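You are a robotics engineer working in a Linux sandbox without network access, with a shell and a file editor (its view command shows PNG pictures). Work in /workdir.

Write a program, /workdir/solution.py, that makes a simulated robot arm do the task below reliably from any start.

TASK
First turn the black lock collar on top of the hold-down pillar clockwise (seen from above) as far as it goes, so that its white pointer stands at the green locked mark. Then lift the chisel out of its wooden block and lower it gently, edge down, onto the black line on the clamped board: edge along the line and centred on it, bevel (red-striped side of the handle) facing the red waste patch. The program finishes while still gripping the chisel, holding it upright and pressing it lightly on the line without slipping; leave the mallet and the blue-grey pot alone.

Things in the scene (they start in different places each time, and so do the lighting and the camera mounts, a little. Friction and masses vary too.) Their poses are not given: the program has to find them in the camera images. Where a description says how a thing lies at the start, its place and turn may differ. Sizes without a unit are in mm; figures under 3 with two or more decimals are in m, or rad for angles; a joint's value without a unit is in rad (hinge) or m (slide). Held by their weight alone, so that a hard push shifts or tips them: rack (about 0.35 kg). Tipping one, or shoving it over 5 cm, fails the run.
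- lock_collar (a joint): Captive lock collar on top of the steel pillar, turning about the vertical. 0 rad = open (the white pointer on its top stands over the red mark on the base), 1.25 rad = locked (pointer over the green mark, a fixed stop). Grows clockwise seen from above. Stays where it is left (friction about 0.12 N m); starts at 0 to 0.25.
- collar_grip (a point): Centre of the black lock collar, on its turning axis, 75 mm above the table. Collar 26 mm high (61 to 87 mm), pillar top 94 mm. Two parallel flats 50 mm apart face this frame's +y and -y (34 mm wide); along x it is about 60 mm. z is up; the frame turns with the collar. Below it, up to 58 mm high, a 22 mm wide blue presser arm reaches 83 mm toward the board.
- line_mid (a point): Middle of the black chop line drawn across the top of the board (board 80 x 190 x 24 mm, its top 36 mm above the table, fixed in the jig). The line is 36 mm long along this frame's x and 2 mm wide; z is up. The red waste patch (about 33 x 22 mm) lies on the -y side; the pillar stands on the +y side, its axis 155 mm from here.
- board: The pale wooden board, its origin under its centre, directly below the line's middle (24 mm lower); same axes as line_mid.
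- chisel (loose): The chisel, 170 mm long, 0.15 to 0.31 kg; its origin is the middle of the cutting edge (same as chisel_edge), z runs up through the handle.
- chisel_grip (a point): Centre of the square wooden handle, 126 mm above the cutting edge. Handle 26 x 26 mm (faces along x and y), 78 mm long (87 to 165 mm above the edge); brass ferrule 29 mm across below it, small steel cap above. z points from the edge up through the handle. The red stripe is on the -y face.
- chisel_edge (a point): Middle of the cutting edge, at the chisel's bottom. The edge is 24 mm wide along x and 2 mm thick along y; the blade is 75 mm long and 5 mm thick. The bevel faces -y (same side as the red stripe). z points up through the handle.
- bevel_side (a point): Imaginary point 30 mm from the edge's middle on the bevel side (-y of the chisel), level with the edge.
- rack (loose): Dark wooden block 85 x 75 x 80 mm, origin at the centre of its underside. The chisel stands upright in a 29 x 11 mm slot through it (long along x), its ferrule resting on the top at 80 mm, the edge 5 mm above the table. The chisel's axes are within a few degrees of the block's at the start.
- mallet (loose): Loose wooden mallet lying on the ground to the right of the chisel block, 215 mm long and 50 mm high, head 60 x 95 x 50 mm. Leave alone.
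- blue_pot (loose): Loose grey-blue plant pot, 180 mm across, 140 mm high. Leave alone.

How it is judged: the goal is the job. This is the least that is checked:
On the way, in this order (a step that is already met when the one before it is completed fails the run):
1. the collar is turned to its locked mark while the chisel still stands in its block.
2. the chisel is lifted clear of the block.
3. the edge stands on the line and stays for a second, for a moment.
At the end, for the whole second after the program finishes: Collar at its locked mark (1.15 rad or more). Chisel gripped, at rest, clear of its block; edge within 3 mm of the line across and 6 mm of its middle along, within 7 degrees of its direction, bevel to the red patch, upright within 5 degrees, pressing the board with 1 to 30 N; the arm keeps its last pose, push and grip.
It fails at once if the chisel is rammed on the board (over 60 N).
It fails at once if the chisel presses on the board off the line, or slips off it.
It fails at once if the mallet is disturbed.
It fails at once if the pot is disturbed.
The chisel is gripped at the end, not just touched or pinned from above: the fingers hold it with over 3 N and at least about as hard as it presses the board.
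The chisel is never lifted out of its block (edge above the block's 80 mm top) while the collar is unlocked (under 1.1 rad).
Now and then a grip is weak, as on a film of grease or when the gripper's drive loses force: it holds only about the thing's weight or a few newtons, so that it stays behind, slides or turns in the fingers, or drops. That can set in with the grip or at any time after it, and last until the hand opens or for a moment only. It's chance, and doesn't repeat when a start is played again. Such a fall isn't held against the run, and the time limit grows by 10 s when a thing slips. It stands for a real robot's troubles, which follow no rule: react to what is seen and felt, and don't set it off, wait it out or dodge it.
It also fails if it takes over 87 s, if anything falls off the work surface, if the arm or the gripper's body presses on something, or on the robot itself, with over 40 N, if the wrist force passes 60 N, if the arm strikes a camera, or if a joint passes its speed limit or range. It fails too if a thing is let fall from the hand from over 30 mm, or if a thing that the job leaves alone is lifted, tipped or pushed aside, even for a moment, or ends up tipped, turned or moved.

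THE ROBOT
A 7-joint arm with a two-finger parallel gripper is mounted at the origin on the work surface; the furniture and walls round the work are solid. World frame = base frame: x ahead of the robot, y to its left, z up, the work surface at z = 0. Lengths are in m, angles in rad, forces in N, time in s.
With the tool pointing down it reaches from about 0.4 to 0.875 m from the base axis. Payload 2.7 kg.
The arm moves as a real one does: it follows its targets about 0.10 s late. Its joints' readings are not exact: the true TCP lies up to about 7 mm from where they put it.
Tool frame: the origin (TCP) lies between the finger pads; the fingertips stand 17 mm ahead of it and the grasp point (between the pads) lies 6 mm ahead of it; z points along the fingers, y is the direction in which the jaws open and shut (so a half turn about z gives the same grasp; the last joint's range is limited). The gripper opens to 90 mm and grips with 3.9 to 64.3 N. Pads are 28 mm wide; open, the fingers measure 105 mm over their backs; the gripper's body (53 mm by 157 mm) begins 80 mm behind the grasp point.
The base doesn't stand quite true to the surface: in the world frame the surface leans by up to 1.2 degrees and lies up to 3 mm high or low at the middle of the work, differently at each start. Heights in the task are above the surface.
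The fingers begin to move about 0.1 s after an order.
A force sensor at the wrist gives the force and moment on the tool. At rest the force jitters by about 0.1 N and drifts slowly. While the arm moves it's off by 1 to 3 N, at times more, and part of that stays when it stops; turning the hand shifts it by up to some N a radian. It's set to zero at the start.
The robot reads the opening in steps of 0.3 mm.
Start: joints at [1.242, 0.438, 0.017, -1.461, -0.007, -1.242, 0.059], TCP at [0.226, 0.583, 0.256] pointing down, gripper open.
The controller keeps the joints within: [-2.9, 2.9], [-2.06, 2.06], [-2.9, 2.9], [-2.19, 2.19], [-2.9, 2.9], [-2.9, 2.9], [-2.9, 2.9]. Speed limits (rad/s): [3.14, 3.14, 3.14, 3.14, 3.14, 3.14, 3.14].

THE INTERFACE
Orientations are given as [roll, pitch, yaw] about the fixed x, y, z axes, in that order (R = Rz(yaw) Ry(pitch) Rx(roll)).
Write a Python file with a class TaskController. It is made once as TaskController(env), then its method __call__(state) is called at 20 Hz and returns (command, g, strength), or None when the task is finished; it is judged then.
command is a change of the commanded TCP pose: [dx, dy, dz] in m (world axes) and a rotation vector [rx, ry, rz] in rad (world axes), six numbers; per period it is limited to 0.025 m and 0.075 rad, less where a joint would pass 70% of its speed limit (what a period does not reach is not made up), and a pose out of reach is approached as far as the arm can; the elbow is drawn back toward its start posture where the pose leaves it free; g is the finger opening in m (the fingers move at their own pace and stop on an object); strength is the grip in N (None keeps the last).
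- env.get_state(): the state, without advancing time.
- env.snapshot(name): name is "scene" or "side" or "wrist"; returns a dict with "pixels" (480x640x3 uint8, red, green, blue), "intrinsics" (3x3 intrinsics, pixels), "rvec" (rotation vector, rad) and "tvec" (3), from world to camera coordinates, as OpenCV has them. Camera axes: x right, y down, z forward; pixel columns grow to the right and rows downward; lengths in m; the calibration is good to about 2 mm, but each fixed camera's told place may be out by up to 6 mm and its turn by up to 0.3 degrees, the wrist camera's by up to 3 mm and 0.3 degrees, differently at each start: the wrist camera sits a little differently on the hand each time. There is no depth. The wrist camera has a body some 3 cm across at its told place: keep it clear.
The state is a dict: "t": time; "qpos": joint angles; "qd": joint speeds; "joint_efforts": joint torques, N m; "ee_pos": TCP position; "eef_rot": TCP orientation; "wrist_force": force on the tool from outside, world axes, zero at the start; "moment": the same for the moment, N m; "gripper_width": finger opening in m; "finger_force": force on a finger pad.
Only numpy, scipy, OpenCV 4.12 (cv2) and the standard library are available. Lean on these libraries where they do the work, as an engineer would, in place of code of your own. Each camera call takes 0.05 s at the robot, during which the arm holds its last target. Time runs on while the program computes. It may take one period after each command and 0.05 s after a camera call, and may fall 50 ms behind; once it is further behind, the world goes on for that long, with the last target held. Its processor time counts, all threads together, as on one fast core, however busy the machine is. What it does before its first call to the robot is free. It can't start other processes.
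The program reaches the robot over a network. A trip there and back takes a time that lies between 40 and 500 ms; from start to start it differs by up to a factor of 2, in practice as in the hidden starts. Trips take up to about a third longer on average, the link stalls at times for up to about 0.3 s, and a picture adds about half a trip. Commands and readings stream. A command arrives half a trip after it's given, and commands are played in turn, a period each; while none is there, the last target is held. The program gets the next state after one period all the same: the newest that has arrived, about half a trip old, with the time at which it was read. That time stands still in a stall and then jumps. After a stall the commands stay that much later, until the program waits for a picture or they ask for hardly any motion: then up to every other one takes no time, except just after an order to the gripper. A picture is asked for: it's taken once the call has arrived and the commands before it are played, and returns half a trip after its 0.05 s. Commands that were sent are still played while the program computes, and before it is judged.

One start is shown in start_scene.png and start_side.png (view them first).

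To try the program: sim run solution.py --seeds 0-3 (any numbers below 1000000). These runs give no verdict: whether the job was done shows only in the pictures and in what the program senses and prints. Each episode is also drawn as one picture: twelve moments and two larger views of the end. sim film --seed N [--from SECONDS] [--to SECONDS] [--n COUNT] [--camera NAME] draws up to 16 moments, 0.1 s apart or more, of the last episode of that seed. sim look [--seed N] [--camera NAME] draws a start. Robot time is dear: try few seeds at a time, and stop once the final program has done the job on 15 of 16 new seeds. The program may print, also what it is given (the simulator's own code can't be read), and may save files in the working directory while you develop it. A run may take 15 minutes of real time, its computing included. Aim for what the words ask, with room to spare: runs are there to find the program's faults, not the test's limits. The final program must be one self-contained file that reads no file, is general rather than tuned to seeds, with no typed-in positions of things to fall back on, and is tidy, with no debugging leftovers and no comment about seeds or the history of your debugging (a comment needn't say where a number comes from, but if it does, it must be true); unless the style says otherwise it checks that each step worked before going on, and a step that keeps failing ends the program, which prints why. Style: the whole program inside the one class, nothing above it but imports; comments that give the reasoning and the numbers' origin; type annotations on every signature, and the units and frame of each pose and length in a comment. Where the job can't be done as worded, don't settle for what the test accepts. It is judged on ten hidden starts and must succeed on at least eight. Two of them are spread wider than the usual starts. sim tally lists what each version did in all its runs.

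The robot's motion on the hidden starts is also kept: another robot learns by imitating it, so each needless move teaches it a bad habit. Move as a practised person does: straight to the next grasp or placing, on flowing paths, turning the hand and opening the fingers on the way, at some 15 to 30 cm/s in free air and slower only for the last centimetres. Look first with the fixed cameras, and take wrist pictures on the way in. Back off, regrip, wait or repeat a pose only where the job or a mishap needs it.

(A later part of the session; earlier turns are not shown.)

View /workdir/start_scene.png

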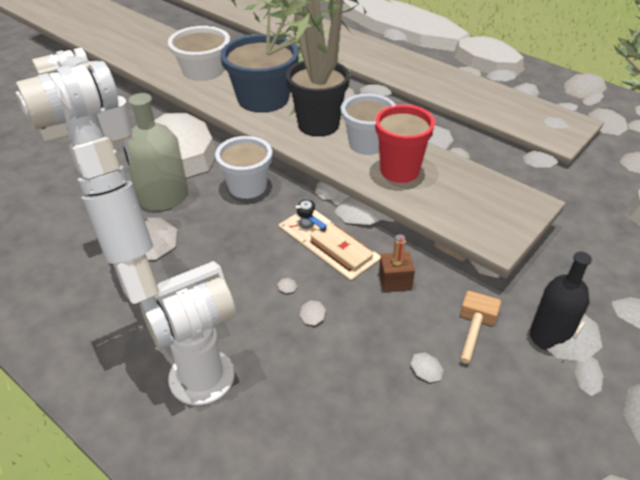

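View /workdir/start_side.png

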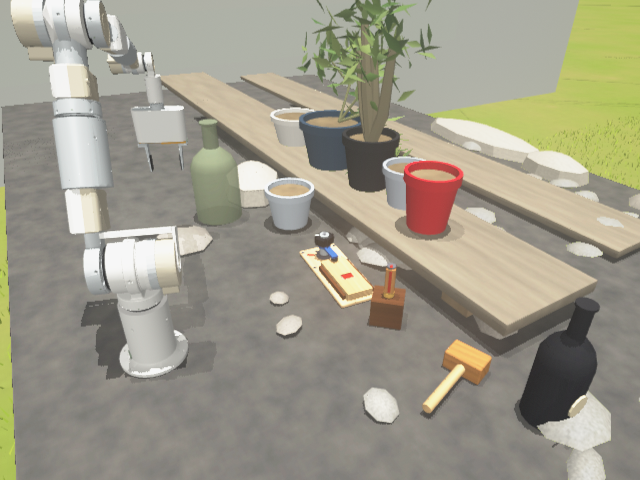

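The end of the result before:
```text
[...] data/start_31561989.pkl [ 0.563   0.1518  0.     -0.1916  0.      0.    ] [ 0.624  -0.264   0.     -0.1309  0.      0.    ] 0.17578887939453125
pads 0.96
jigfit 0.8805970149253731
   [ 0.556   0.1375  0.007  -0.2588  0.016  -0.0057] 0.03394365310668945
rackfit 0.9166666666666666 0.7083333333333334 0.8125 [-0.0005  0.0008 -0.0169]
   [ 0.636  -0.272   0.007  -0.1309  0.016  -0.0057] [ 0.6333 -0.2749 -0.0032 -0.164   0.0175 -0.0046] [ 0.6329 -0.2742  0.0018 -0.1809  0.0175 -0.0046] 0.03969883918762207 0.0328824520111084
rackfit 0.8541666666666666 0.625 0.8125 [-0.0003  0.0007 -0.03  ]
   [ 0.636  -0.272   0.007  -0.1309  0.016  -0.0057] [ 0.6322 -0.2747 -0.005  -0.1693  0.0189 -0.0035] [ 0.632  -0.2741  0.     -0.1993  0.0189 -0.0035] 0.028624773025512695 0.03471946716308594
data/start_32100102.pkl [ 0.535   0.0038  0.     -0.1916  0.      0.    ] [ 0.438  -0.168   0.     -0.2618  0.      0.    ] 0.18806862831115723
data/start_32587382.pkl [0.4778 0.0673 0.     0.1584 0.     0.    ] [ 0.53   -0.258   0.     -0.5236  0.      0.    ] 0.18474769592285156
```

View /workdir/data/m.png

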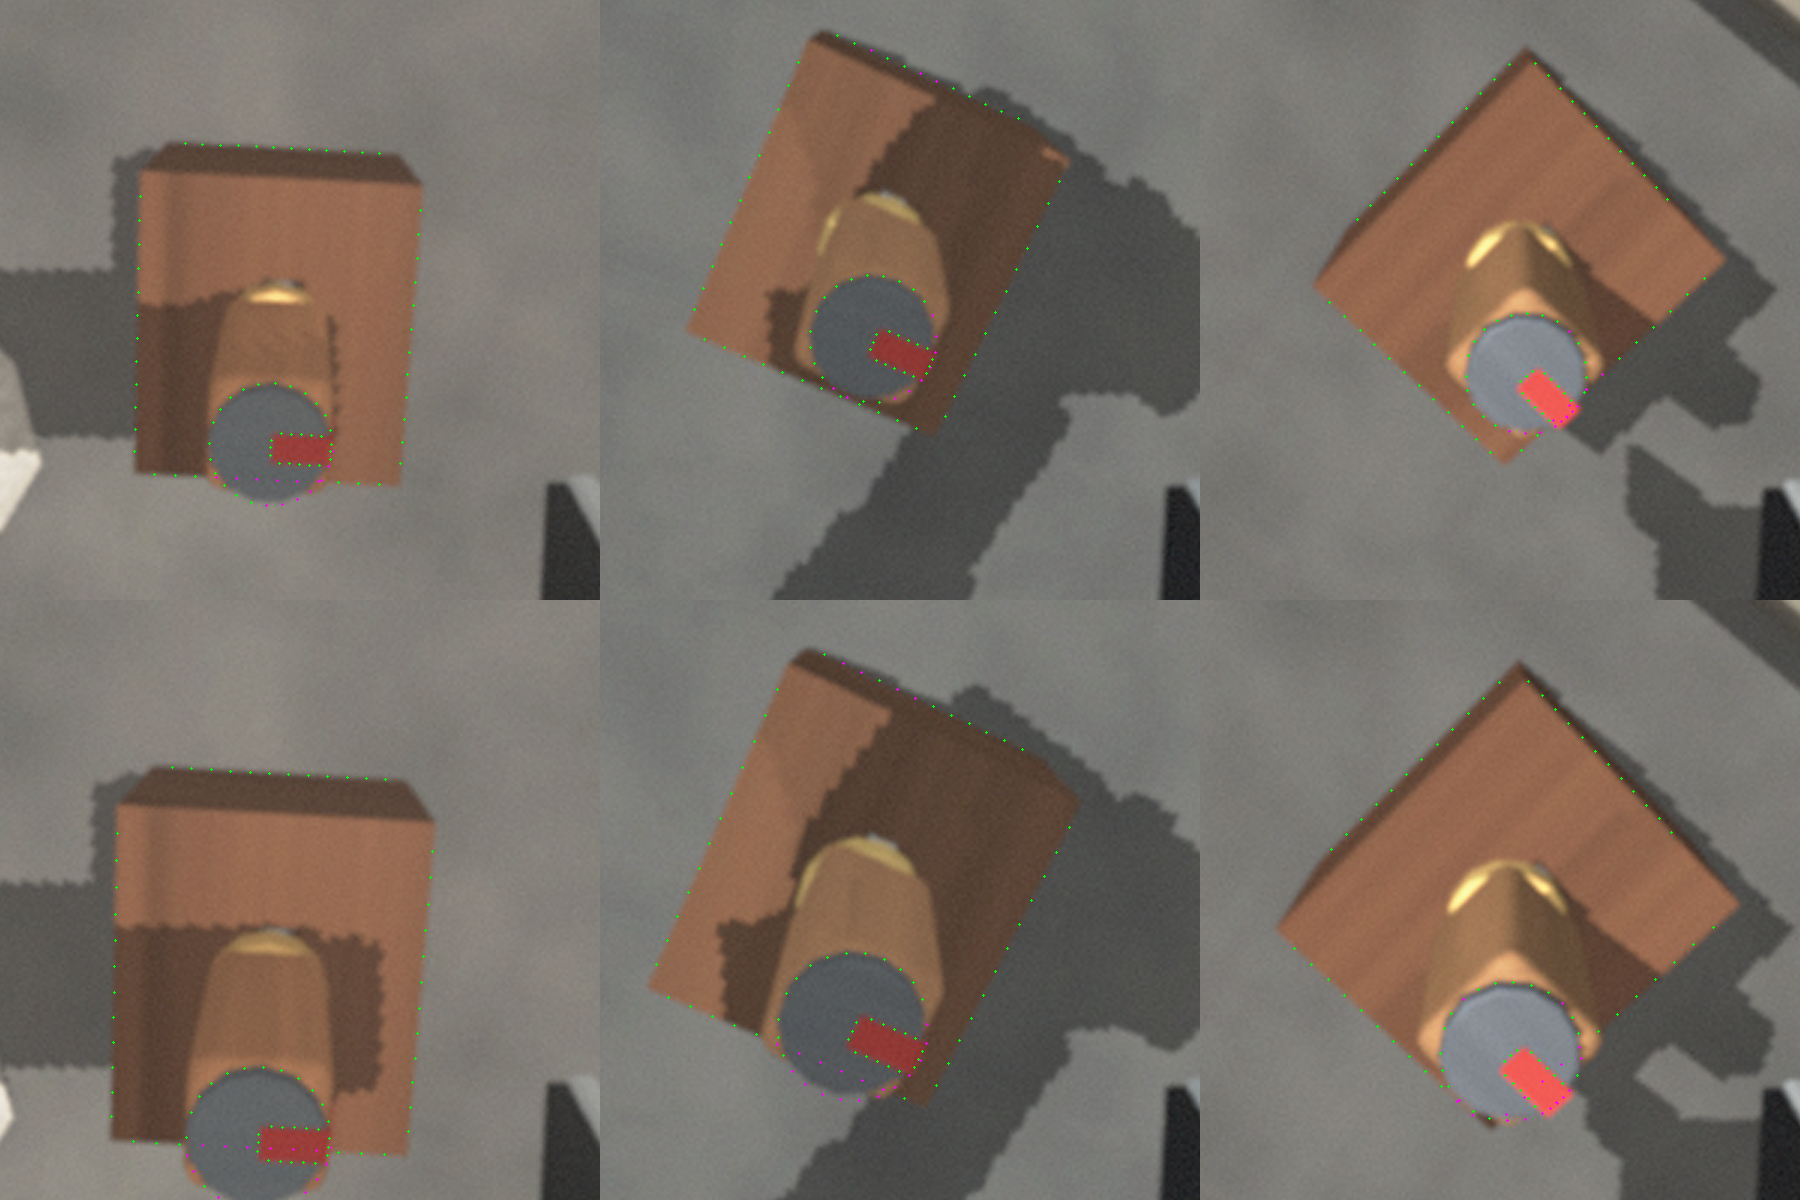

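```bash
cd /workdir; cat > dev/wrap.py <<'E'

import pickle, sys, time
_Base = TaskController
class TaskController(_Base):
    def __init__(s, env):
        super().__init__(env); s.L=[]; s.P=[]; s.key=None
        np.set_printoptions(precision=4,suppress=True,linewidth=200)
    def _view(s, shot, name):
        if s.key is None: s.key='%06d'%int(abs(shot['tvec'][0])*1e6); print('key',s.key)
        s.P.append(dict(shot,name=name,i=len(s.L),st=s.state,mount=s.mount,cmd=s.pos.copy(),rot=s.rot.as_rotvec())); return super()._view(shot,name)
    def __call__(s, st):
        try: r=super().__call__(st)
        except Exception:
            s.dump(); raise
        s.L.append(dict(st,cmd=s.pos.copy(),cyaw=s.rot.as_euler('xyz')[2],g=s.opening))
        if r is None or len(s.L)%DUMP==0: s.dump()
        return r
    def dump(s): pickle.dump(dict(L=s.L,P=s.P),open('/workdir/data/r_%s.pkl'%s.key,'wb'))
DUMP=100000
E
cat > dev/go.sh <<'E'
#!/bin/bash
cd /workdir; cat solution.py dev/wrap.py $2 > dev/run.py; sim run dev/run.py --seeds $1
E
cat > dev/log.py <<'E'
import pickle,sys,numpy as np
np.set_printoptions(precision=1,suppress=True,linewidth=200,floatmode='fixed')
d=pickle.load(open('data/r_%s.pkl'%sys.argv[1],'rb'));a,b=float(sys.argv[2]),float(sys.argv[3]);k=int(sys.argv[4]) if len(sys.argv)>4 else 1
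pi={p['i'] for p in d['P']}
for i,s in enumerate(d['L']):
    if a<=s['t']<=b and (i%k==0 or i in pi): print('%.2f'%s['t'],s['cmd']*1e3,(s['ee_pos']-s['cmd'])*1e3,'%.3f %.3f'%(s['cyaw'],s['eef_rot'][2]),s['wrist_force'],'M %.2f %.2f %.2f'%tuple(s['moment']),'g%.0f w%.1f f%.1f'%(s['g']*1e3,s['gripper_width']*1e3,s['finger_force']),'PIC' if i in pi else '')
E
cat > dev/pics.py <<'E'
import pickle,sys,numpy as np,cv2
d=pickle.load(open('data/r_%s.pkl'%sys.argv[1],'rb'));P=[p['pixels'] for p in d['P'][3:]]
if len(P)%2:P.append(0*P[0])
cv2.imwrite('data/m.png',np.vstack([np.hstack(P[i:i+2]) for i in range(0,len(P),2)])[...,::-1])
E
chmod +x dev/go.sh; dev/go.sh 0-1
```

```text
seed 0: ran (20.99 s, 0.07 s of it while the program computed)
  peaks (forces smoothed over 0.04 s; joint_speed as a share of its limit): {'wrist_N': 19.93, 'joint_speed': 0.35}
  printed:
    key 301196
    pads 0.95
    survey [ 0.5773  0.1662  0.     -0.2916  0.      0.    ] [ 0.548  -0.168   0.     -0.1309  0.      0.    ] [0.0007 0.0033 0.0002]
    jigfit 0.8507462686567164
    jig [ 0.5792  0.1609  0.0097 -0.3007  0.0179 -0.0017] 2.399827721492203
    jigfit 0.6940298507462687
    jig2 [ 0.5798  0.1605  0.0092 -0.3013  0.0216 -0.0061] 1.339540200905648 [ 0.0003 -0.0008  0.0002]
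    rackfit 0.8125 0.5833333333333334 1.0 [-0.0006  0.     -0.0025]
    rack [ 0.5515 -0.1684  0.0057 -0.1083  0.0178 -0.0031] [ 0.5509 -0.1684  0.0107 -0.1108  0.0178 -0.0031]
    jigfit 0.8208955223880597
    jig3 [ 0.5803  0.1601  0.0096 -0.3016  0.0221 -0.0049]
seed 1: ran (21.93 s, 0.08 s of it while the program computed)
  peaks (forces smoothed over 0.04 s; joint_speed as a share of its limit): {'wrist_N': 24.25, 'joint_speed': 0.33}
  printed:
    key 312208
    pads 0.97
    survey [0.4916 0.2173 0.     0.2584 0.     0.    ] [ 0.414  -0.176   0.      0.2618  0.      0.    ] [-0.0022  0.0028  0.0004]
    jigfit 0.8283582089552238
    jig [0.4932 0.2092 0.0047 0.2579 0.0016 0.0136] 2.530727415391778
    jigfit 0.7014925373134329
    jig2 [0.4935 0.2096 0.004  0.2576 0.0072 0.0155] 1.3308135546456763 [ 0.0004 -0.0001  0.0002]
    rackfit 0.8958333333333334 0.625 1.0 [-0.0004 -0.0002 -0.0156]
    rack [ 0.4098 -0.1774  0.004   0.2729  0.0017  0.0134] [ 0.4095 -0.1777  0.009   0.2573  0.0017  0.0134]
    jigfit 0.7985074626865671
    jig3 [0.4943 0.2091 0.0043 0.2568 0.0058 0.0138]
seed 0 drawn, picture: /workdir/pics/film_17_0.png
seed 1 drawn, picture: /workdir/pics/film_17_1.png
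2 run
```

```bash
cd /workdir; python3 dev/log.py 301196 3.5 22 2; python3 dev/pics.py 301196
```

View /workdir/data/m.png

View /workdir/pics/film_17_0.png

```text
3.59 [625.0 307.5  99.0] [ 2.0  0.2 31.2] 0.085 0.129 [ 3.7 -3.3 -0.1] M -0.13 -0.16 -0.05 g72 w72.0 f0.0 
3.69 [625.0 307.5  96.5] [ 1.9 -0.7 16.9] 0.081 0.107 [ 4.2 -4.4 -0.3] M -0.16 -0.15 -0.05 g72 w72.0 f0.0 
3.79 [625.0 307.5  96.4] [ 1.1 -0.6  5.8] 0.081 0.091 [ 4.2 -4.3 -0.4] M -0.15 -0.15 -0.06 g0 w72.0 f0.0 
3.89 [625.0 307.5  96.4] [ 0.5 -0.0  1.3] 0.081 0.083 [ 4.3 -3.8 -0.7] M -0.16 -0.14 -0.05 g0 w72.0 f0.0 
3.98 [625.0 307.5  96.4] [0.1 1.0 0.3] 0.081 0.080 [ 4.0 -3.8  0.4] M -0.16 -0.14 -0.05 g0 w71.8 f0.0 
4.10 [625.0 307.5  96.4] [-0.4  1.3 -0.9] 0.081 0.079 [ 4.2 -3.9  0.1] M -0.14 -0.15 -0.04 g0 w61.9 f0.0 
4.19 [625.0 307.5  96.4] [-0.3 -0.2 -1.6] 0.081 0.081 [  1.7 -11.7   3.5] M -1.73 0.38 -0.00 g0 w51.1 f3.2 
4.28 [625.0 307.5  96.4] [-0.2 -0.5 -1.7] 0.081 0.080 [-1.1 -6.8  9.2] M -0.87 1.00 0.07 g0 w50.3 f39.4 
4.39 [625.0 307.5  96.4] [-0.3 -0.5 -1.7] 0.081 0.080 [ 0.3 -6.3  8.9] M -0.74 0.70 0.05 g0 w50.3 f39.4 
4.48 [625.0 307.5  96.4] [-0.3 -0.5 -1.7] 0.081 0.080 [ 0.8 -6.0  8.4] M -0.68 0.57 0.05 g0 w50.3 f39.4 
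4.59 [625.0 307.5  96.4] [-0.3 -0.5 -1.7] 0.081 0.080 [ 1.7 -5.7  7.8] M -0.62 0.41 0.05 g0 w50.3 f39.4 
4.69 [625.0 307.5  96.4] [-0.3 -0.5 -1.7] 0.081 0.080 [ 2.1 -5.6  7.4] M -0.55 0.27 0.05 g0 w50.3 f39.4 
4.79 [625.0 307.5  96.4] [-0.3 -0.5 -1.7] 0.066 0.080 [ 2.1 -5.7  7.4] M -0.57 0.29 0.04 g0 w50.3 f39.4 
4.89 [625.0 307.5  96.4] [-0.3 -0.5 -1.7] 0.016 0.080 [ 2.2 -5.7  7.4] M -0.58 0.27 0.07 g0 w50.3 f39.4 
4.99 [625.0 307.5  96.4] [-0.3 -0.5 -1.7] -0.073 0.068 [ 2.7 -6.0  7.6] M -0.60 0.25 0.08 g0 w50.3 f39.4 
5.09 [625.0 307.5  96.4] [-0.3 -0.5 -1.7] -0.188 0.031 [ 2.1 -5.8  6.9] M -0.55 0.23 0.10 g0 w50.3 f39.4 
5.19 [625.0 307.5  96.4] [-0.3 -0.5 -1.6] -0.308 -0.043 [ 7.4 -6.3 -7.0] M -0.46 -0.86 0.09 g0 w50.3 f39.4 
5.29 [625.0 307.5  96.4] [-0.4 -0.5 -1.6] -0.427 -0.149 [12.6 -3.3 -7.9] M 0.04 -1.69 0.07 g0 w50.3 f39.5 
5.39 [625.0 307.5  96.4] [-0.4 -0.4 -1.6] -0.547 -0.266 [ 8.4 -4.0 -5.9] M -0.27 -0.91 0.07 g0 w50.3 f39.5 
5.49 [625.0 307.5  96.4] [-0.3 -0.3 -1.5] -0.666 -0.385 [ 7.3 -6.0 -3.9] M -0.34 -0.62 0.07 g0 w50.3 f39.5 
5.59 [625.0 307.5  96.4] [-0.3 -0.2 -1.5] -0.771 -0.505 [ 6.7 -5.6 -3.9] M -0.29 -0.64 0.08 g0 w50.3 f39.5 
5.69 [625.0 307.5  96.4] [-0.3 -0.1 -1.5] -0.841 -0.624 [ 7.3 -6.5 -3.3] M -0.22 -0.64 0.06 g0 w50.3 f39.5 
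5.79 [625.0 307.5  96.4] [-0.2 -0.1 -1.5] -0.871 -0.732 [ 6.7 -7.8 -3.4] M -0.15 -0.62 0.05 g0 w50.3 f39.5 
5.89 [625.0 307.5  96.4] [-0.2 -0.0 -1.5] -0.876 -0.812 [ 6.0 -7.9 -3.3] M -0.12 -0.62 0.05 g0 w50.3 f39.4 
5.99 [625.0 307.5  96.4] [-0.2  0.0 -1.5] -0.891 -0.855 [ 6.4 -6.9 -3.9] M -0.08 -0.65 0.02 g0 w50.3 f39.4 
6.09 [625.0 307.5  96.4] [-0.2 -0.0 -1.5] -0.906 -0.874 [ 8.1 -6.7 -7.1] M 0.04 -1.11 0.02 g0 w50.3 f39.4 
6.19 [625.0 307.5  96.4] [-0.2  0.0 -1.4] -0.921 -0.890 [ 7.7 -7.0 -9.2] M 0.06 -1.11 0.02 g0 w50.3 f39.4 
6.29 [625.0 307.5  96.4] [-0.2  0.0 -1.5] -0.936 -0.903 [ 6.2 -7.6 -0.4] M 0.11 -0.95 0.02 g0 w50.3 f39.4 
6.39 [625.0 307.5  96.4] [-0.1  0.1 -1.6] -0.951 -0.917 [ 4.5 -8.1  4.9] M 0.01 -0.69 0.02 g0 w50.3 f39.4 
6.49 [625.0 307.5  96.4] [-0.1  0.1 -1.5] -0.966 -0.931 [ 3.3 -9.3 -1.0] M -0.25 -0.57 0.03 g0 w50.3 f39.4 
6.58 [625.0 307.5  96.4] [-0.1  0.1 -1.5] -0.981 -0.945 [  1.9 -10.9  -5.5] M -0.52 -0.34 0.03 g0 w50.3 f39.4 
6.69 [625.0 307.5  96.4] [-0.1  0.1 -1.4] -0.996 -0.961 [  4.1 -10.3 -10.2] M -0.45 -0.77 0.03 g0 w50.3 f39.4 
6.79 [625.0 307.5  96.4] [-0.1  0.1 -1.4] -1.003 -0.973 [  7.2  -9.6 -15.8] M -0.27 -1.52 0.81 g72 w50.6 f40.0 PIC
7.06 [625.0 307.5  96.4] [-0.1  0.1 -1.4] -1.003 -0.990 [  9.2 -10.1 -18.8] M -0.39 -1.82 2.40 g72 w50.6 f41.4 
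7.16 [625.0 307.5  96.4] [-0.5  0.6 -1.1] -1.003 -1.002 [ 2.0 -9.1 -1.3] M -0.48 -0.02 -0.09 g72 w52.0 f0.5 
7.26 [625.0 307.5  96.5] [0.5 1.4 2.2] -1.003 -1.005 [ 2.5 -8.9 -0.2] M -0.34 -0.09 -0.10 g72 w61.6 f0.0 
7.36 [624.9 307.4 100.0] [1.0 1.1 0.1] -0.997 -1.004 [ 2.9 -9.3  0.1] M -0.34 -0.10 -0.10 g72 w70.4 f0.0 
7.46 [624.7 305.8 111.3] [  0.4   2.1 -12.0] -0.979 -1.004 [ 2.5 -9.0 -0.2] M -0.35 -0.09 -0.10 g72 w71.8 f0.0 
7.56 [623.5 298.3 130.5] [  2.0   9.6 -29.9] -0.945 -1.000 [ 3.0 -8.8 -0.9] M -0.34 -0.09 -0.10 g72 w72.0 f0.0 
7.66 [620.9 282.0 151.4] [  3.4  24.3 -43.2] -0.902 -0.983 [ 2.2 -8.9 -1.3] M -0.31 -0.08 -0.09 g72 w72.0 f0.0 
7.76 [617.4 260.5 168.6] [  5.3  40.0 -43.5] -0.858 -0.952 [ 2.1 -7.7 -0.2] M -0.28 -0.08 -0.09 g72 w72.0 f0.0 
7.86 [613.6 236.7 182.3] [  9.4  51.4 -34.5] -0.813 -0.910 [ 4.1 -7.6  1.5] M -0.26 -0.14 -0.09 g72 w72.0 f0.0 
7.96 [609.5 211.7 193.7] [ 10.9  56.1 -26.4] -0.768 -0.867 [ 3.1 -7.7  0.2] M -0.29 -0.11 -0.09 g72 w72.0 f0.0 
8.06 [605.4 186.0 203.2] [ 11.3  58.1 -20.9] -0.724 -0.823 [ 3.3 -7.6 -0.4] M -0.30 -0.12 -0.10 g72 w72.0 f0.0 
8.16 [601.1 159.8 211.3] [ 11.5  59.3 -17.0] -0.679 -0.779 [ 2.3 -8.3  0.2] M -0.31 -0.12 -0.08 g72 w72.0 f0.0 
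8.26 [596.9 133.3 218.3] [ 11.6  60.1 -14.1] -0.634 -0.734 [ 4.6 -8.5  0.0] M -0.29 -0.12 -0.09 g72 w72.0 f0.0 
8.36 [592.6 106.5 224.3] [ 11.7  60.6 -11.7] -0.589 -0.690 [ 3.2 -9.7  0.4] M -0.28 -0.13 -0.09 g72 w72.0 f0.0 
8.46 [588.2  79.6 229.7] [11.7 61.0 -9.8] -0.545 -0.645 [ 2.9 -7.4  0.6] M -0.29 -0.13 -0.08 g72 w72.0 f0.0 
8.56 [583.9  52.6 234.3] [11.8 61.2 -8.1] -0.500 -0.600 [ 4.0 -8.3 -0.1] M -0.27 -0.13 -0.08 g72 w72.0 f0.0 
8.66 [579.5  25.5 238.4] [11.8 61.4 -6.7] -0.455 -0.556 [ 4.3 -9.2 -1.2] M -0.27 -0.13 -0.08 g72 w72.0 f0.0 
8.76 [575.1  -1.6 242.0] [11.8 61.6 -5.5] -0.410 -0.511 [ 6.0 -6.2  0.3] M -0.27 -0.14 -0.09 g72 w72.0 f0.0 
8.86 [570.7 -28.9 245.1] [11.8 62.1 -4.4] -0.366 -0.465 [ 3.2 -6.6 -1.7] M -0.25 -0.14 -0.08 g72 w72.0 f0.0 
8.96 [566.3 -56.1 247.8] [11.8 62.8 -3.4] -0.321 -0.419 [ 3.8 -7.6 -0.1] M -0.25 -0.14 -0.07 g72 w72.0 f0.0 
9.07 [561.9 -83.5 250.0] [11.6 61.3 -2.3] -0.276 -0.370 [ 3.4 -6.7  0.4] M -0.24 -0.15 -0.07 g72 w72.0 f0.0 
9.16 [ 557.5 -110.8  251.9] [12.2 64.2 -1.7] -0.232 -0.327 [ 4.9 -5.9  0.4] M -0.23 -0.15 -0.07 g72 w72.0 f0.0 
9.26 [ 553.3 -137.1  253.4] [11.9 63.8 -1.1] -0.188 -0.281 [ 4.8 -5.8  0.3] M -0.21 -0.15 -0.06 g72 w72.0 f0.0 
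9.36 [ 550.0 -157.6  254.3] [ 9.3 57.4 -1.5] -0.155 -0.236 [ 4.7 -4.8  0.3] M -0.22 -0.17 -0.06 g72 w72.0 f0.0 
9.45 [ 548.1 -168.9  254.6] [ 5.5 44.7 -1.1] -0.137 -0.197 [ 4.3 -5.4  0.8] M -0.24 -0.14 -0.06 g72 w72.0 f0.0 
9.55 [ 547.6 -172.3  254.7] [ 2.3 25.1  1.5] -0.131 -0.163 [ 4.7 -5.9 -0.5] M -0.27 -0.14 -0.06 g72 w72.0 f0.0 
9.66 [ 547.6 -172.4  254.6] [-0.1 10.3  3.9] -0.131 -0.143 [ 4.9 -6.2  0.6] M -0.25 -0.14 -0.06 g56 w72.0 f0.0 PIC
9.94 [ 547.8 -172.3  252.3] [-0.5  1.4  5.0] -0.131 -0.130 [ 4.3 -4.7 -0.1] M -0.20 -0.14 -0.06 g56 w72.0 f0.0 
10.04 [ 548.2 -172.0  244.4] [-0.8  0.6 11.9] -0.129 -0.130 [ 4.2 -4.7  0.1] M -0.20 -0.16 -0.05 g56 w70.7 f0.0 
10.14 [ 548.9 -171.6  230.2] [-1.6 -0.2 24.6] -0.127 -0.130 [ 3.8 -4.2  0.1] M -0.16 -0.10 -0.06 g56 w60.8 f0.0 
10.24 [ 549.5 -171.2  211.8] [ 0.7 -2.3 38.0] -0.124 -0.132 [ 3.9 -4.4  1.5] M -0.21 -0.20 -0.06 g56 w56.7 f0.0 
10.34 [ 550.0 -170.9  192.7] [ 0.5 -2.2 44.0] -0.121 -0.129 [ 4.3 -5.4  0.1] M -0.19 -0.16 -0.06 g56 w56.1 f0.0 
10.44 [ 550.3 -170.7  173.6] [ 0.2 -1.6 45.1] -0.118 -0.125 [ 3.9 -3.6  0.4] M -0.18 -0.16 -0.06 g56 w56.1 f0.0 
10.54 [ 550.4 -170.6  155.2] [ 0.2 -1.7 44.2] -0.115 -0.122 [ 5.5 -5.4  0.6] M -0.18 -0.14 -0.06 g56 w56.1 f0.0 
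10.64 [ 550.5 -170.5  141.0] [ 0.3 -1.9 39.3] -0.113 -0.118 [ 4.9 -6.5  0.2] M -0.20 -0.16 -0.05 g56 w56.1 f0.0 
10.73 [ 550.5 -170.5  133.1] [ 0.3 -2.0 30.0] -0.111 -0.114 [ 5.0 -5.6  0.0] M -0.20 -0.16 -0.06 g56 w56.1 f0.0 
10.83 [ 550.5 -170.5  130.7] [ 0.0 -2.1 16.4] -0.111 -0.111 [ 3.9 -5.4 -0.9] M -0.19 -0.14 -0.06 g56 w56.1 f0.0 
10.94 [ 550.5 -170.5  130.6] [-0.3 -1.7  5.6] -0.111 -0.110 [ 4.6 -5.3 -0.8] M -0.20 -0.15 -0.06 g0 w56.1 f0.0 
11.04 [ 550.5 -170.5  130.6] [-0.1 -0.8  1.7] -0.111 -0.110 [ 4.5 -4.9 -0.2] M -0.19 -0.16 -0.05 g0 w56.1 f0.0 
11.14 [ 550.5 -170.5  130.6] [ 0.3 -0.4  1.1] -0.111 -0.110 [ 4.0 -5.0  0.1] M -0.19 -0.15 -0.06 g0 w55.6 f0.0 
11.23 [ 550.5 -170.5  130.6] [ 0.4 -0.2  0.9] -0.111 -0.110 [ 4.3 -4.6  0.0] M -0.20 -0.15 -0.06 g0 w47.6 f0.0 
11.34 [ 550.5 -170.5  130.6] [0.3 0.0 0.7] -0.111 -0.109 [ 4.2 -4.8 -0.1] M -0.19 -0.15 -0.06 g0 w35.2 f0.0 
11.43 [ 550.5 -170.5  130.6] [0.2 0.2 0.5] -0.111 -0.109 [ 4.2 -4.9  0.8] M -0.23 -0.09 -0.06 g0 w25.9 f39.9 
11.53 [ 550.5 -170.5  130.6] [0.2 0.2 0.5] -0.111 -0.110 [ 3.3 -5.0  3.6] M -0.24 0.06 -0.06 g0 w25.9 f39.9 
11.64 [ 550.5 -170.5  130.6] [0.3 0.2 0.5] -0.111 -0.111 [ 3.0 -5.3  5.4] M -0.31 0.12 -0.05 g0 w25.9 f39.9 
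11.74 [ 550.5 -170.5  130.6] [0.4 0.2 0.5] -0.111 -0.112 [ 2.9 -5.4  6.8] M -0.34 0.19 -0.04 g0 w25.9 f39.9 
11.84 [ 550.5 -170.5  130.7] [0.4 0.2 0.4] -0.111 -0.112 [ 2.5 -5.4  8.3] M -0.35 0.26 -0.05 g0 w25.9 f39.9 
11.94 [ 550.5 -170.6  132.9] [ 0.5  0.2 -1.8] -0.111 -0.112 [ 2.5 -5.1  9.8] M -0.36 0.33 -0.04 g0 w25.9 f39.9 
12.04 [ 550.5 -170.7  140.5] [ 0.6  0.4 -9.4] -0.111 -0.113 [ 1.9 -5.4 11.4] M -0.36 0.42 -0.04 g0 w25.9 f39.9 
12.14 [ 550.4 -171.0  154.0] [  0.7   0.6 -22.9] -0.111 -0.113 [ 3.4 -6.1  4.7] M -0.55 0.10 -0.06 g0 w25.9 f39.9 
12.24 [ 550.4 -171.3  171.5] [ -1.5   2.4 -38.5] -0.111 -0.113 [ 4.4 -4.3 -3.0] M -0.21 -0.25 -0.06 g0 w25.9 f39.9 
12.34 [ 550.3 -171.6  189.7] [ -3.7   3.7 -46.0] -0.111 -0.113 [ 4.4 -4.0 -2.8] M -0.17 -0.21 -0.06 g0 w25.9 f39.9 
12.44 [ 550.3 -171.9  207.2] [ -2.3   3.0 -45.2] -0.111 -0.112 [ 3.4 -4.3 -1.1] M -0.20 -0.19 -0.05 g0 w25.9 f39.9 
12.54 [ 550.2 -172.1  220.8] [ -1.7   2.7 -40.0] -0.111 -0.112 [ 4.5 -3.8 -1.3] M -0.21 -0.16 -0.07 g0 w25.9 f39.9 
12.64 [ 550.2 -172.3  228.3] [ -1.4   2.5 -29.6] -0.111 -0.112 [ 3.7 -4.4 -1.1] M -0.19 -0.16 -0.06 g0 w25.9 f39.9 
12.74 [ 550.2 -172.3  230.6] [ -1.1   2.1 -16.5] -0.111 -0.112 [ 4.0 -5.2 -0.7] M -0.19 -0.15 -0.05 g0 w25.9 f39.9 
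12.84 [ 550.2 -172.3  230.7] [-0.5  1.4 -5.9] -0.111 -0.111 [ 3.8 -4.7 -0.8] M -0.20 -0.16 -0.06 g0 w25.9 f39.9 PIC
13.10 [ 550.4 -170.2  233.3] [-0.5 -1.4 -2.7] -0.113 -0.111 [ 4.4 -4.7 -2.0] M -0.20 -0.16 -0.06 g0 w25.9 f39.9 
13.20 [ 551.3 -159.2  236.7] [ -1.4 -12.5  -5.9] -0.119 -0.111 [ 4.4 -4.9 -1.7] M -0.21 -0.16 -0.05 g0 w25.9 f39.9 
13.30 [ 553.1 -138.6  239.3] [ -3.4 -32.6  -6.5] -0.130 -0.117 [ 4.7 -5.9 -2.5] M -0.28 -0.14 -0.06 g0 w25.9 f39.9 
13.40 [ 555.5 -111.8  240.8] [ -4.9 -52.9  -3.9] -0.145 -0.127 [ 4.3 -6.3 -2.1] M -0.33 -0.09 -0.06 g0 w25.9 f39.9 
13.50 [557.9 -84.0 241.2] [ -2.9 -63.9   0.9] -0.160 -0.138 [ 4.1 -5.7 -1.5] M -0.31 -0.18 -0.06 g0 w25.9 f39.9 
13.60 [560.3 -56.1 240.7] [ -1.6 -66.4   4.4] -0.175 -0.150 [ 4.3 -5.0 -2.6] M -0.23 -0.16 -0.06 g0 w25.9 f39.9 
13.70 [562.7 -28.3 239.5] [ -2.0 -65.6   6.3] -0.191 -0.163 [ 4.3 -5.3 -1.8] M -0.21 -0.15 -0.07 g0 w25.9 f39.9 
13.80 [565.1  -0.5 237.6] [ -2.7 -65.0   8.0] -0.206 -0.178 [ 3.5 -6.8 -0.5] M -0.21 -0.16 -0.07 g0 w25.9 f39.9 
13.90 [567.6  27.2 234.9] [ -3.5 -64.7   9.6] -0.221 -0.193 [ 3.2 -6.3 -1.4] M -0.22 -0.12 -0.06 g0 w25.9 f39.9 
13.99 [570.0  54.9 231.3] [ -3.4 -66.7  12.7] -0.236 -0.207 [ 3.2 -5.3 -0.1] M -0.21 -0.14 -0.06 g0 w25.9 f39.9 
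14.10 [572.3  82.3 226.5] [ -3.7 -64.1  17.1] -0.251 -0.223 [ 4.0 -4.7  0.5] M -0.22 -0.18 -0.06 g0 w25.9 f39.9 
14.19 [574.7 109.4 219.9] [ -5.5 -66.0  20.5] -0.266 -0.237 [ 4.1 -5.4 -1.5] M -0.21 -0.16 -0.07 g0 w25.9 f39.9 
14.30 [576.9 134.5 210.7] [ -6.6 -61.6  23.9] -0.281 -0.253 [ 4.3 -5.0 -1.3] M -0.21 -0.13 -0.06 g0 w25.9 f39.9 
14.39 [578.4 151.7 199.1] [ -5.6 -54.0  30.1] -0.292 -0.267 [ 4.7 -6.2 -1.3] M -0.22 -0.16 -0.07 g0 w25.9 f39.9 
14.50 [578.9 157.4 189.2] [ -3.3 -31.6  31.1] -0.299 -0.282 [ 4.9 -4.3 -0.6] M -0.15 -0.16 -0.06 g0 w25.9 f39.9 
14.60 [578.9 157.8 185.8] [ -1.5 -12.0  23.6] -0.301 -0.291 [ 3.9 -4.1 -1.8] M -0.11 -0.11 -0.06 g0 w25.9 f39.9 
14.70 [578.9 157.8 185.6] [ 1.4 -1.4 14.0] -0.301 -0.297 [ 4.5 -5.0 -2.4] M -0.14 -0.16 -0.07 g0 w25.9 f39.9 PIC
14.96 [579.0 157.6 183.5] [0.9 3.2 5.5] -0.301 -0.296 [ 4.1 -5.3 -1.5] M -0.18 -0.14 -0.07 g0 w25.9 f39.9 
15.06 [579.2 157.1 178.1] [0.6 2.4 9.9] -0.301 -0.298 [ 4.2 -5.5 -1.2] M -0.22 -0.14 -0.07 g0 w25.9 f39.9 
15.16 [579.4 156.7 172.8] [ 0.7  1.5 13.0] -0.301 -0.300 [ 3.9 -5.4 -1.4] M -0.22 -0.15 -0.07 g0 w25.9 f39.9 
15.26 [579.5 156.5 170.7] [ 0.7  0.5 10.4] -0.302 -0.300 [ 4.2 -5.8 -1.6] M -0.21 -0.15 -0.06 g0 w25.9 f39.9 
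15.36 [579.5 156.5 170.6] [ 0.4 -0.1  4.5] -0.302 -0.300 [ 4.5 -6.2 -2.2] M -0.23 -0.15 -0.07 g0 w25.9 f39.9 
15.46 [579.5 156.5 170.6] [-0.1 -0.2  1.0] -0.302 -0.301 [ 4.5 -5.5 -1.7] M -0.22 -0.14 -0.07 g0 w25.9 f39.9 
15.56 [579.5 156.5 170.6] [ 0.0 -0.0  0.5] -0.302 -0.301 [ 4.2 -6.1 -1.6] M -0.22 -0.16 -0.07 g0 w25.9 f39.9 
15.66 [579.5 156.5 170.6] [-0.1  0.1  0.5] -0.302 -0.301 [ 4.5 -5.9 -1.8] M -0.23 -0.15 -0.07 g0 w25.9 f39.9 
15.76 [579.5 156.5 170.3] [-0.3  0.1  0.8] -0.302 -0.301 [ 4.6 -5.8 -1.5] M -0.23 -0.15 -0.07 g0 w25.9 f39.9 PIC
16.02 [579.5 156.5 169.8] [-0.5  0.1  1.3] -0.302 -0.302 [ 4.5 -5.9 -1.5] M -0.23 -0.15 -0.07 g0 w25.9 f39.9 
16.12 [579.5 156.5 169.3] [-0.5  0.1  1.8] -0.302 -0.301 [ 4.7 -5.7 -1.5] M -0.22 -0.17 -0.06 g0 w25.9 f39.9 
16.23 [579.5 156.5 168.8] [-0.4  0.1  1.6] -0.302 -0.302 [ 4.6 -5.8 -1.8] M -0.23 -0.16 -0.07 g0 w25.9 f39.9 
16.32 [579.5 156.5 168.3] [-0.2  0.2  1.5] -0.302 -0.302 [ 4.3 -5.9 -1.5] M -0.23 -0.14 -0.06 g0 w25.9 f39.9 
16.40 [579.5 156.5 167.8] [-0.1  0.2  1.7] -0.302 -0.302 [ 4.0 -6.0 -1.5] M -0.23 -0.14 -0.07 g0 w25.9 f39.9 
16.52 [579.5 156.5 167.3] [0.0 0.3 1.8] -0.302 -0.302 [ 4.2 -5.6 -1.4] M -0.22 -0.15 -0.08 g0 w25.9 f39.9 
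16.62 [579.5 156.5 166.8] [0.1 0.3 2.2] -0.302 -0.302 [ 4.3 -5.8 -1.6] M -0.23 -0.15 -0.07 g0 w25.9 f39.9 
16.73 [579.5 156.5 166.3] [0.2 0.4 2.4] -0.302 -0.302 [ 4.3 -5.5 -1.7] M -0.22 -0.15 -0.07 g0 w25.9 f39.9 
16.82 [579.5 156.5 165.8] [0.4 0.4 2.5] -0.302 -0.302 [ 4.4 -5.7 -1.5] M -0.23 -0.15 -0.07 g0 w25.9 f39.9 
16.93 [579.5 156.5 165.3] [0.5 0.4 2.6] -0.302 -0.302 [ 4.5 -5.8 -1.7] M -0.23 -0.15 -0.07 g0 w25.9 f39.9 
17.02 [579.5 156.5 164.8] [0.7 0.5 2.7] -0.302 -0.302 [ 4.2 -5.9 -1.5] M -0.23 -0.14 -0.07 g0 w25.9 f39.9 
17.12 [579.5 156.5 164.3] [0.8 0.5 2.8] -0.302 -0.302 [ 4.3 -5.8 -1.3] M -0.24 -0.14 -0.07 g0 w25.9 f39.9 
17.23 [579.5 156.5 163.8] [1.0 0.6 3.0] -0.302 -0.302 [ 4.4 -6.0 -1.6] M -0.23 -0.14 -0.07 g0 w25.9 f39.9 
17.32 [579.5 156.5 163.3] [1.2 0.6 3.1] -0.302 -0.302 [ 4.2 -5.8 -1.8] M -0.23 -0.14 -0.07 g0 w25.9 f39.9 
17.43 [579.5 156.5 162.8] [1.3 0.7 3.2] -0.302 -0.302 [ 4.5 -5.8 -1.5] M -0.22 -0.19 -0.06 g0 w25.9 f39.9 
17.52 [579.5 156.5 162.8] [1.3 0.7 3.0] -0.302 -0.302 [ 4.0 -5.6  3.6] M -0.16 -0.06 -0.07 g0 w25.9 f39.9 
17.62 [579.5 156.5 162.8] [1.3 0.6 3.0] -0.302 -0.302 [ 3.7 -5.7  6.8] M -0.12 0.06 -0.06 g0 w25.9 f39.9 
17.73 [579.5 156.5 162.8] [1.3 0.6 3.0] -0.302 -0.302 [ 3.2 -5.7  7.3] M -0.13 0.15 -0.06 g0 w25.9 f39.9 
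17.82 [579.5 156.5 162.8] [1.3 0.6 3.0] -0.302 -0.302 [ 3.6 -5.9  6.9] M -0.14 0.12 -0.07 g0 w25.9 f39.9 
17.93 [579.5 156.5 162.8] [1.2 0.6 3.0] -0.302 -0.302 [ 3.5 -5.7  6.3] M -0.14 0.10 -0.06 g0 w25.9 f39.9 
18.02 [579.5 156.5 162.8] [1.2 0.6 3.0] -0.302 -0.302 [ 3.8 -5.7  6.0] M -0.14 0.06 -0.06 g0 w25.9 f39.9 
18.12 [579.5 156.5 162.8] [1.2 0.6 3.0] -0.302 -0.302 [ 3.6 -5.7  7.0] M -0.12 0.05 -0.06 g0 w25.9 f39.9 
18.23 [579.5 156.5 162.8] [1.2 0.6 2.9] -0.302 -0.301 [ 3.8 -5.7  9.3] M -0.04 0.01 -0.06 g0 w25.9 f39.9 
18.32 [579.5 156.5 162.8] [1.1 0.6 2.9] -0.302 -0.301 [ 4.1 -5.5  8.8] M -0.03 -0.09 -0.07 g0 w25.9 f39.9 
18.43 [579.5 156.5 162.8] [1.1 0.6 2.9] -0.302 -0.301 [ 4.4 -5.4  8.3] M -0.01 -0.18 -0.08 g0 w25.9 f39.9 
18.52 [579.5 156.5 162.8] [1.1 0.6 2.9] -0.302 -0.301 [ 4.0 -5.6  8.1] M -0.06 -0.05 -0.07 g0 w25.9 f39.9 
18.62 [579.5 156.5 162.8] [1.1 0.6 3.0] -0.302 -0.301 [ 4.3 -5.5  7.0] M -0.03 -0.15 -0.07 g0 w25.9 f39.9 
18.73 [579.5 156.5 162.8] [1.0 0.6 3.0] -0.302 -0.301 [ 4.5 -5.3  6.7] M -0.02 -0.23 -0.06 g0 w25.9 f39.9 
18.83 [579.5 156.5 162.8] [1.0 0.6 2.9] -0.302 -0.301 [ 4.4 -5.1 10.8] M 0.06 -0.22 -0.07 g0 w25.9 f39.9 
18.93 [579.5 156.5 162.8] [1.0 0.6 2.9] -0.302 -0.301 [ 4.7 -5.2 10.2] M 0.08 -0.29 -0.07 g0 w25.9 f39.9 
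19.02 [579.5 156.5 162.8] [1.0 0.6 2.9] -0.302 -0.301 [ 4.5 -5.5  9.9] M 0.02 -0.21 -0.06 g0 w25.9 f39.9 
19.12 [579.5 156.5 162.8] [1.0 0.6 2.9] -0.302 -0.301 [ 4.6 -5.4  9.8] M 0.05 -0.22 -0.07 g0 w25.9 f39.9 
19.23 [579.5 156.5 162.8] [1.0 0.6 2.9] -0.302 -0.301 [ 4.9 -5.3  9.5] M 0.06 -0.29 -0.07 g0 w25.9 f39.9 
19.32 [579.5 156.5 162.8] [1.0 0.6 2.9] -0.302 -0.301 [ 5.0 -5.1  8.8] M 0.07 -0.36 -0.07 g0 w25.9 f39.9 
19.43 [579.5 156.5 162.8] [0.9 0.6 2.9] -0.302 -0.301 [ 5.2 -5.1  8.5] M 0.07 -0.42 -0.08 g0 w25.9 f39.9 
19.48 [579.5 156.5 162.8] [0.9 0.6 2.9] -0.302 -0.301 [ 5.2 -5.2  8.1] M 0.08 -0.44 -0.07 g0 w25.9 f39.9 PIC
```

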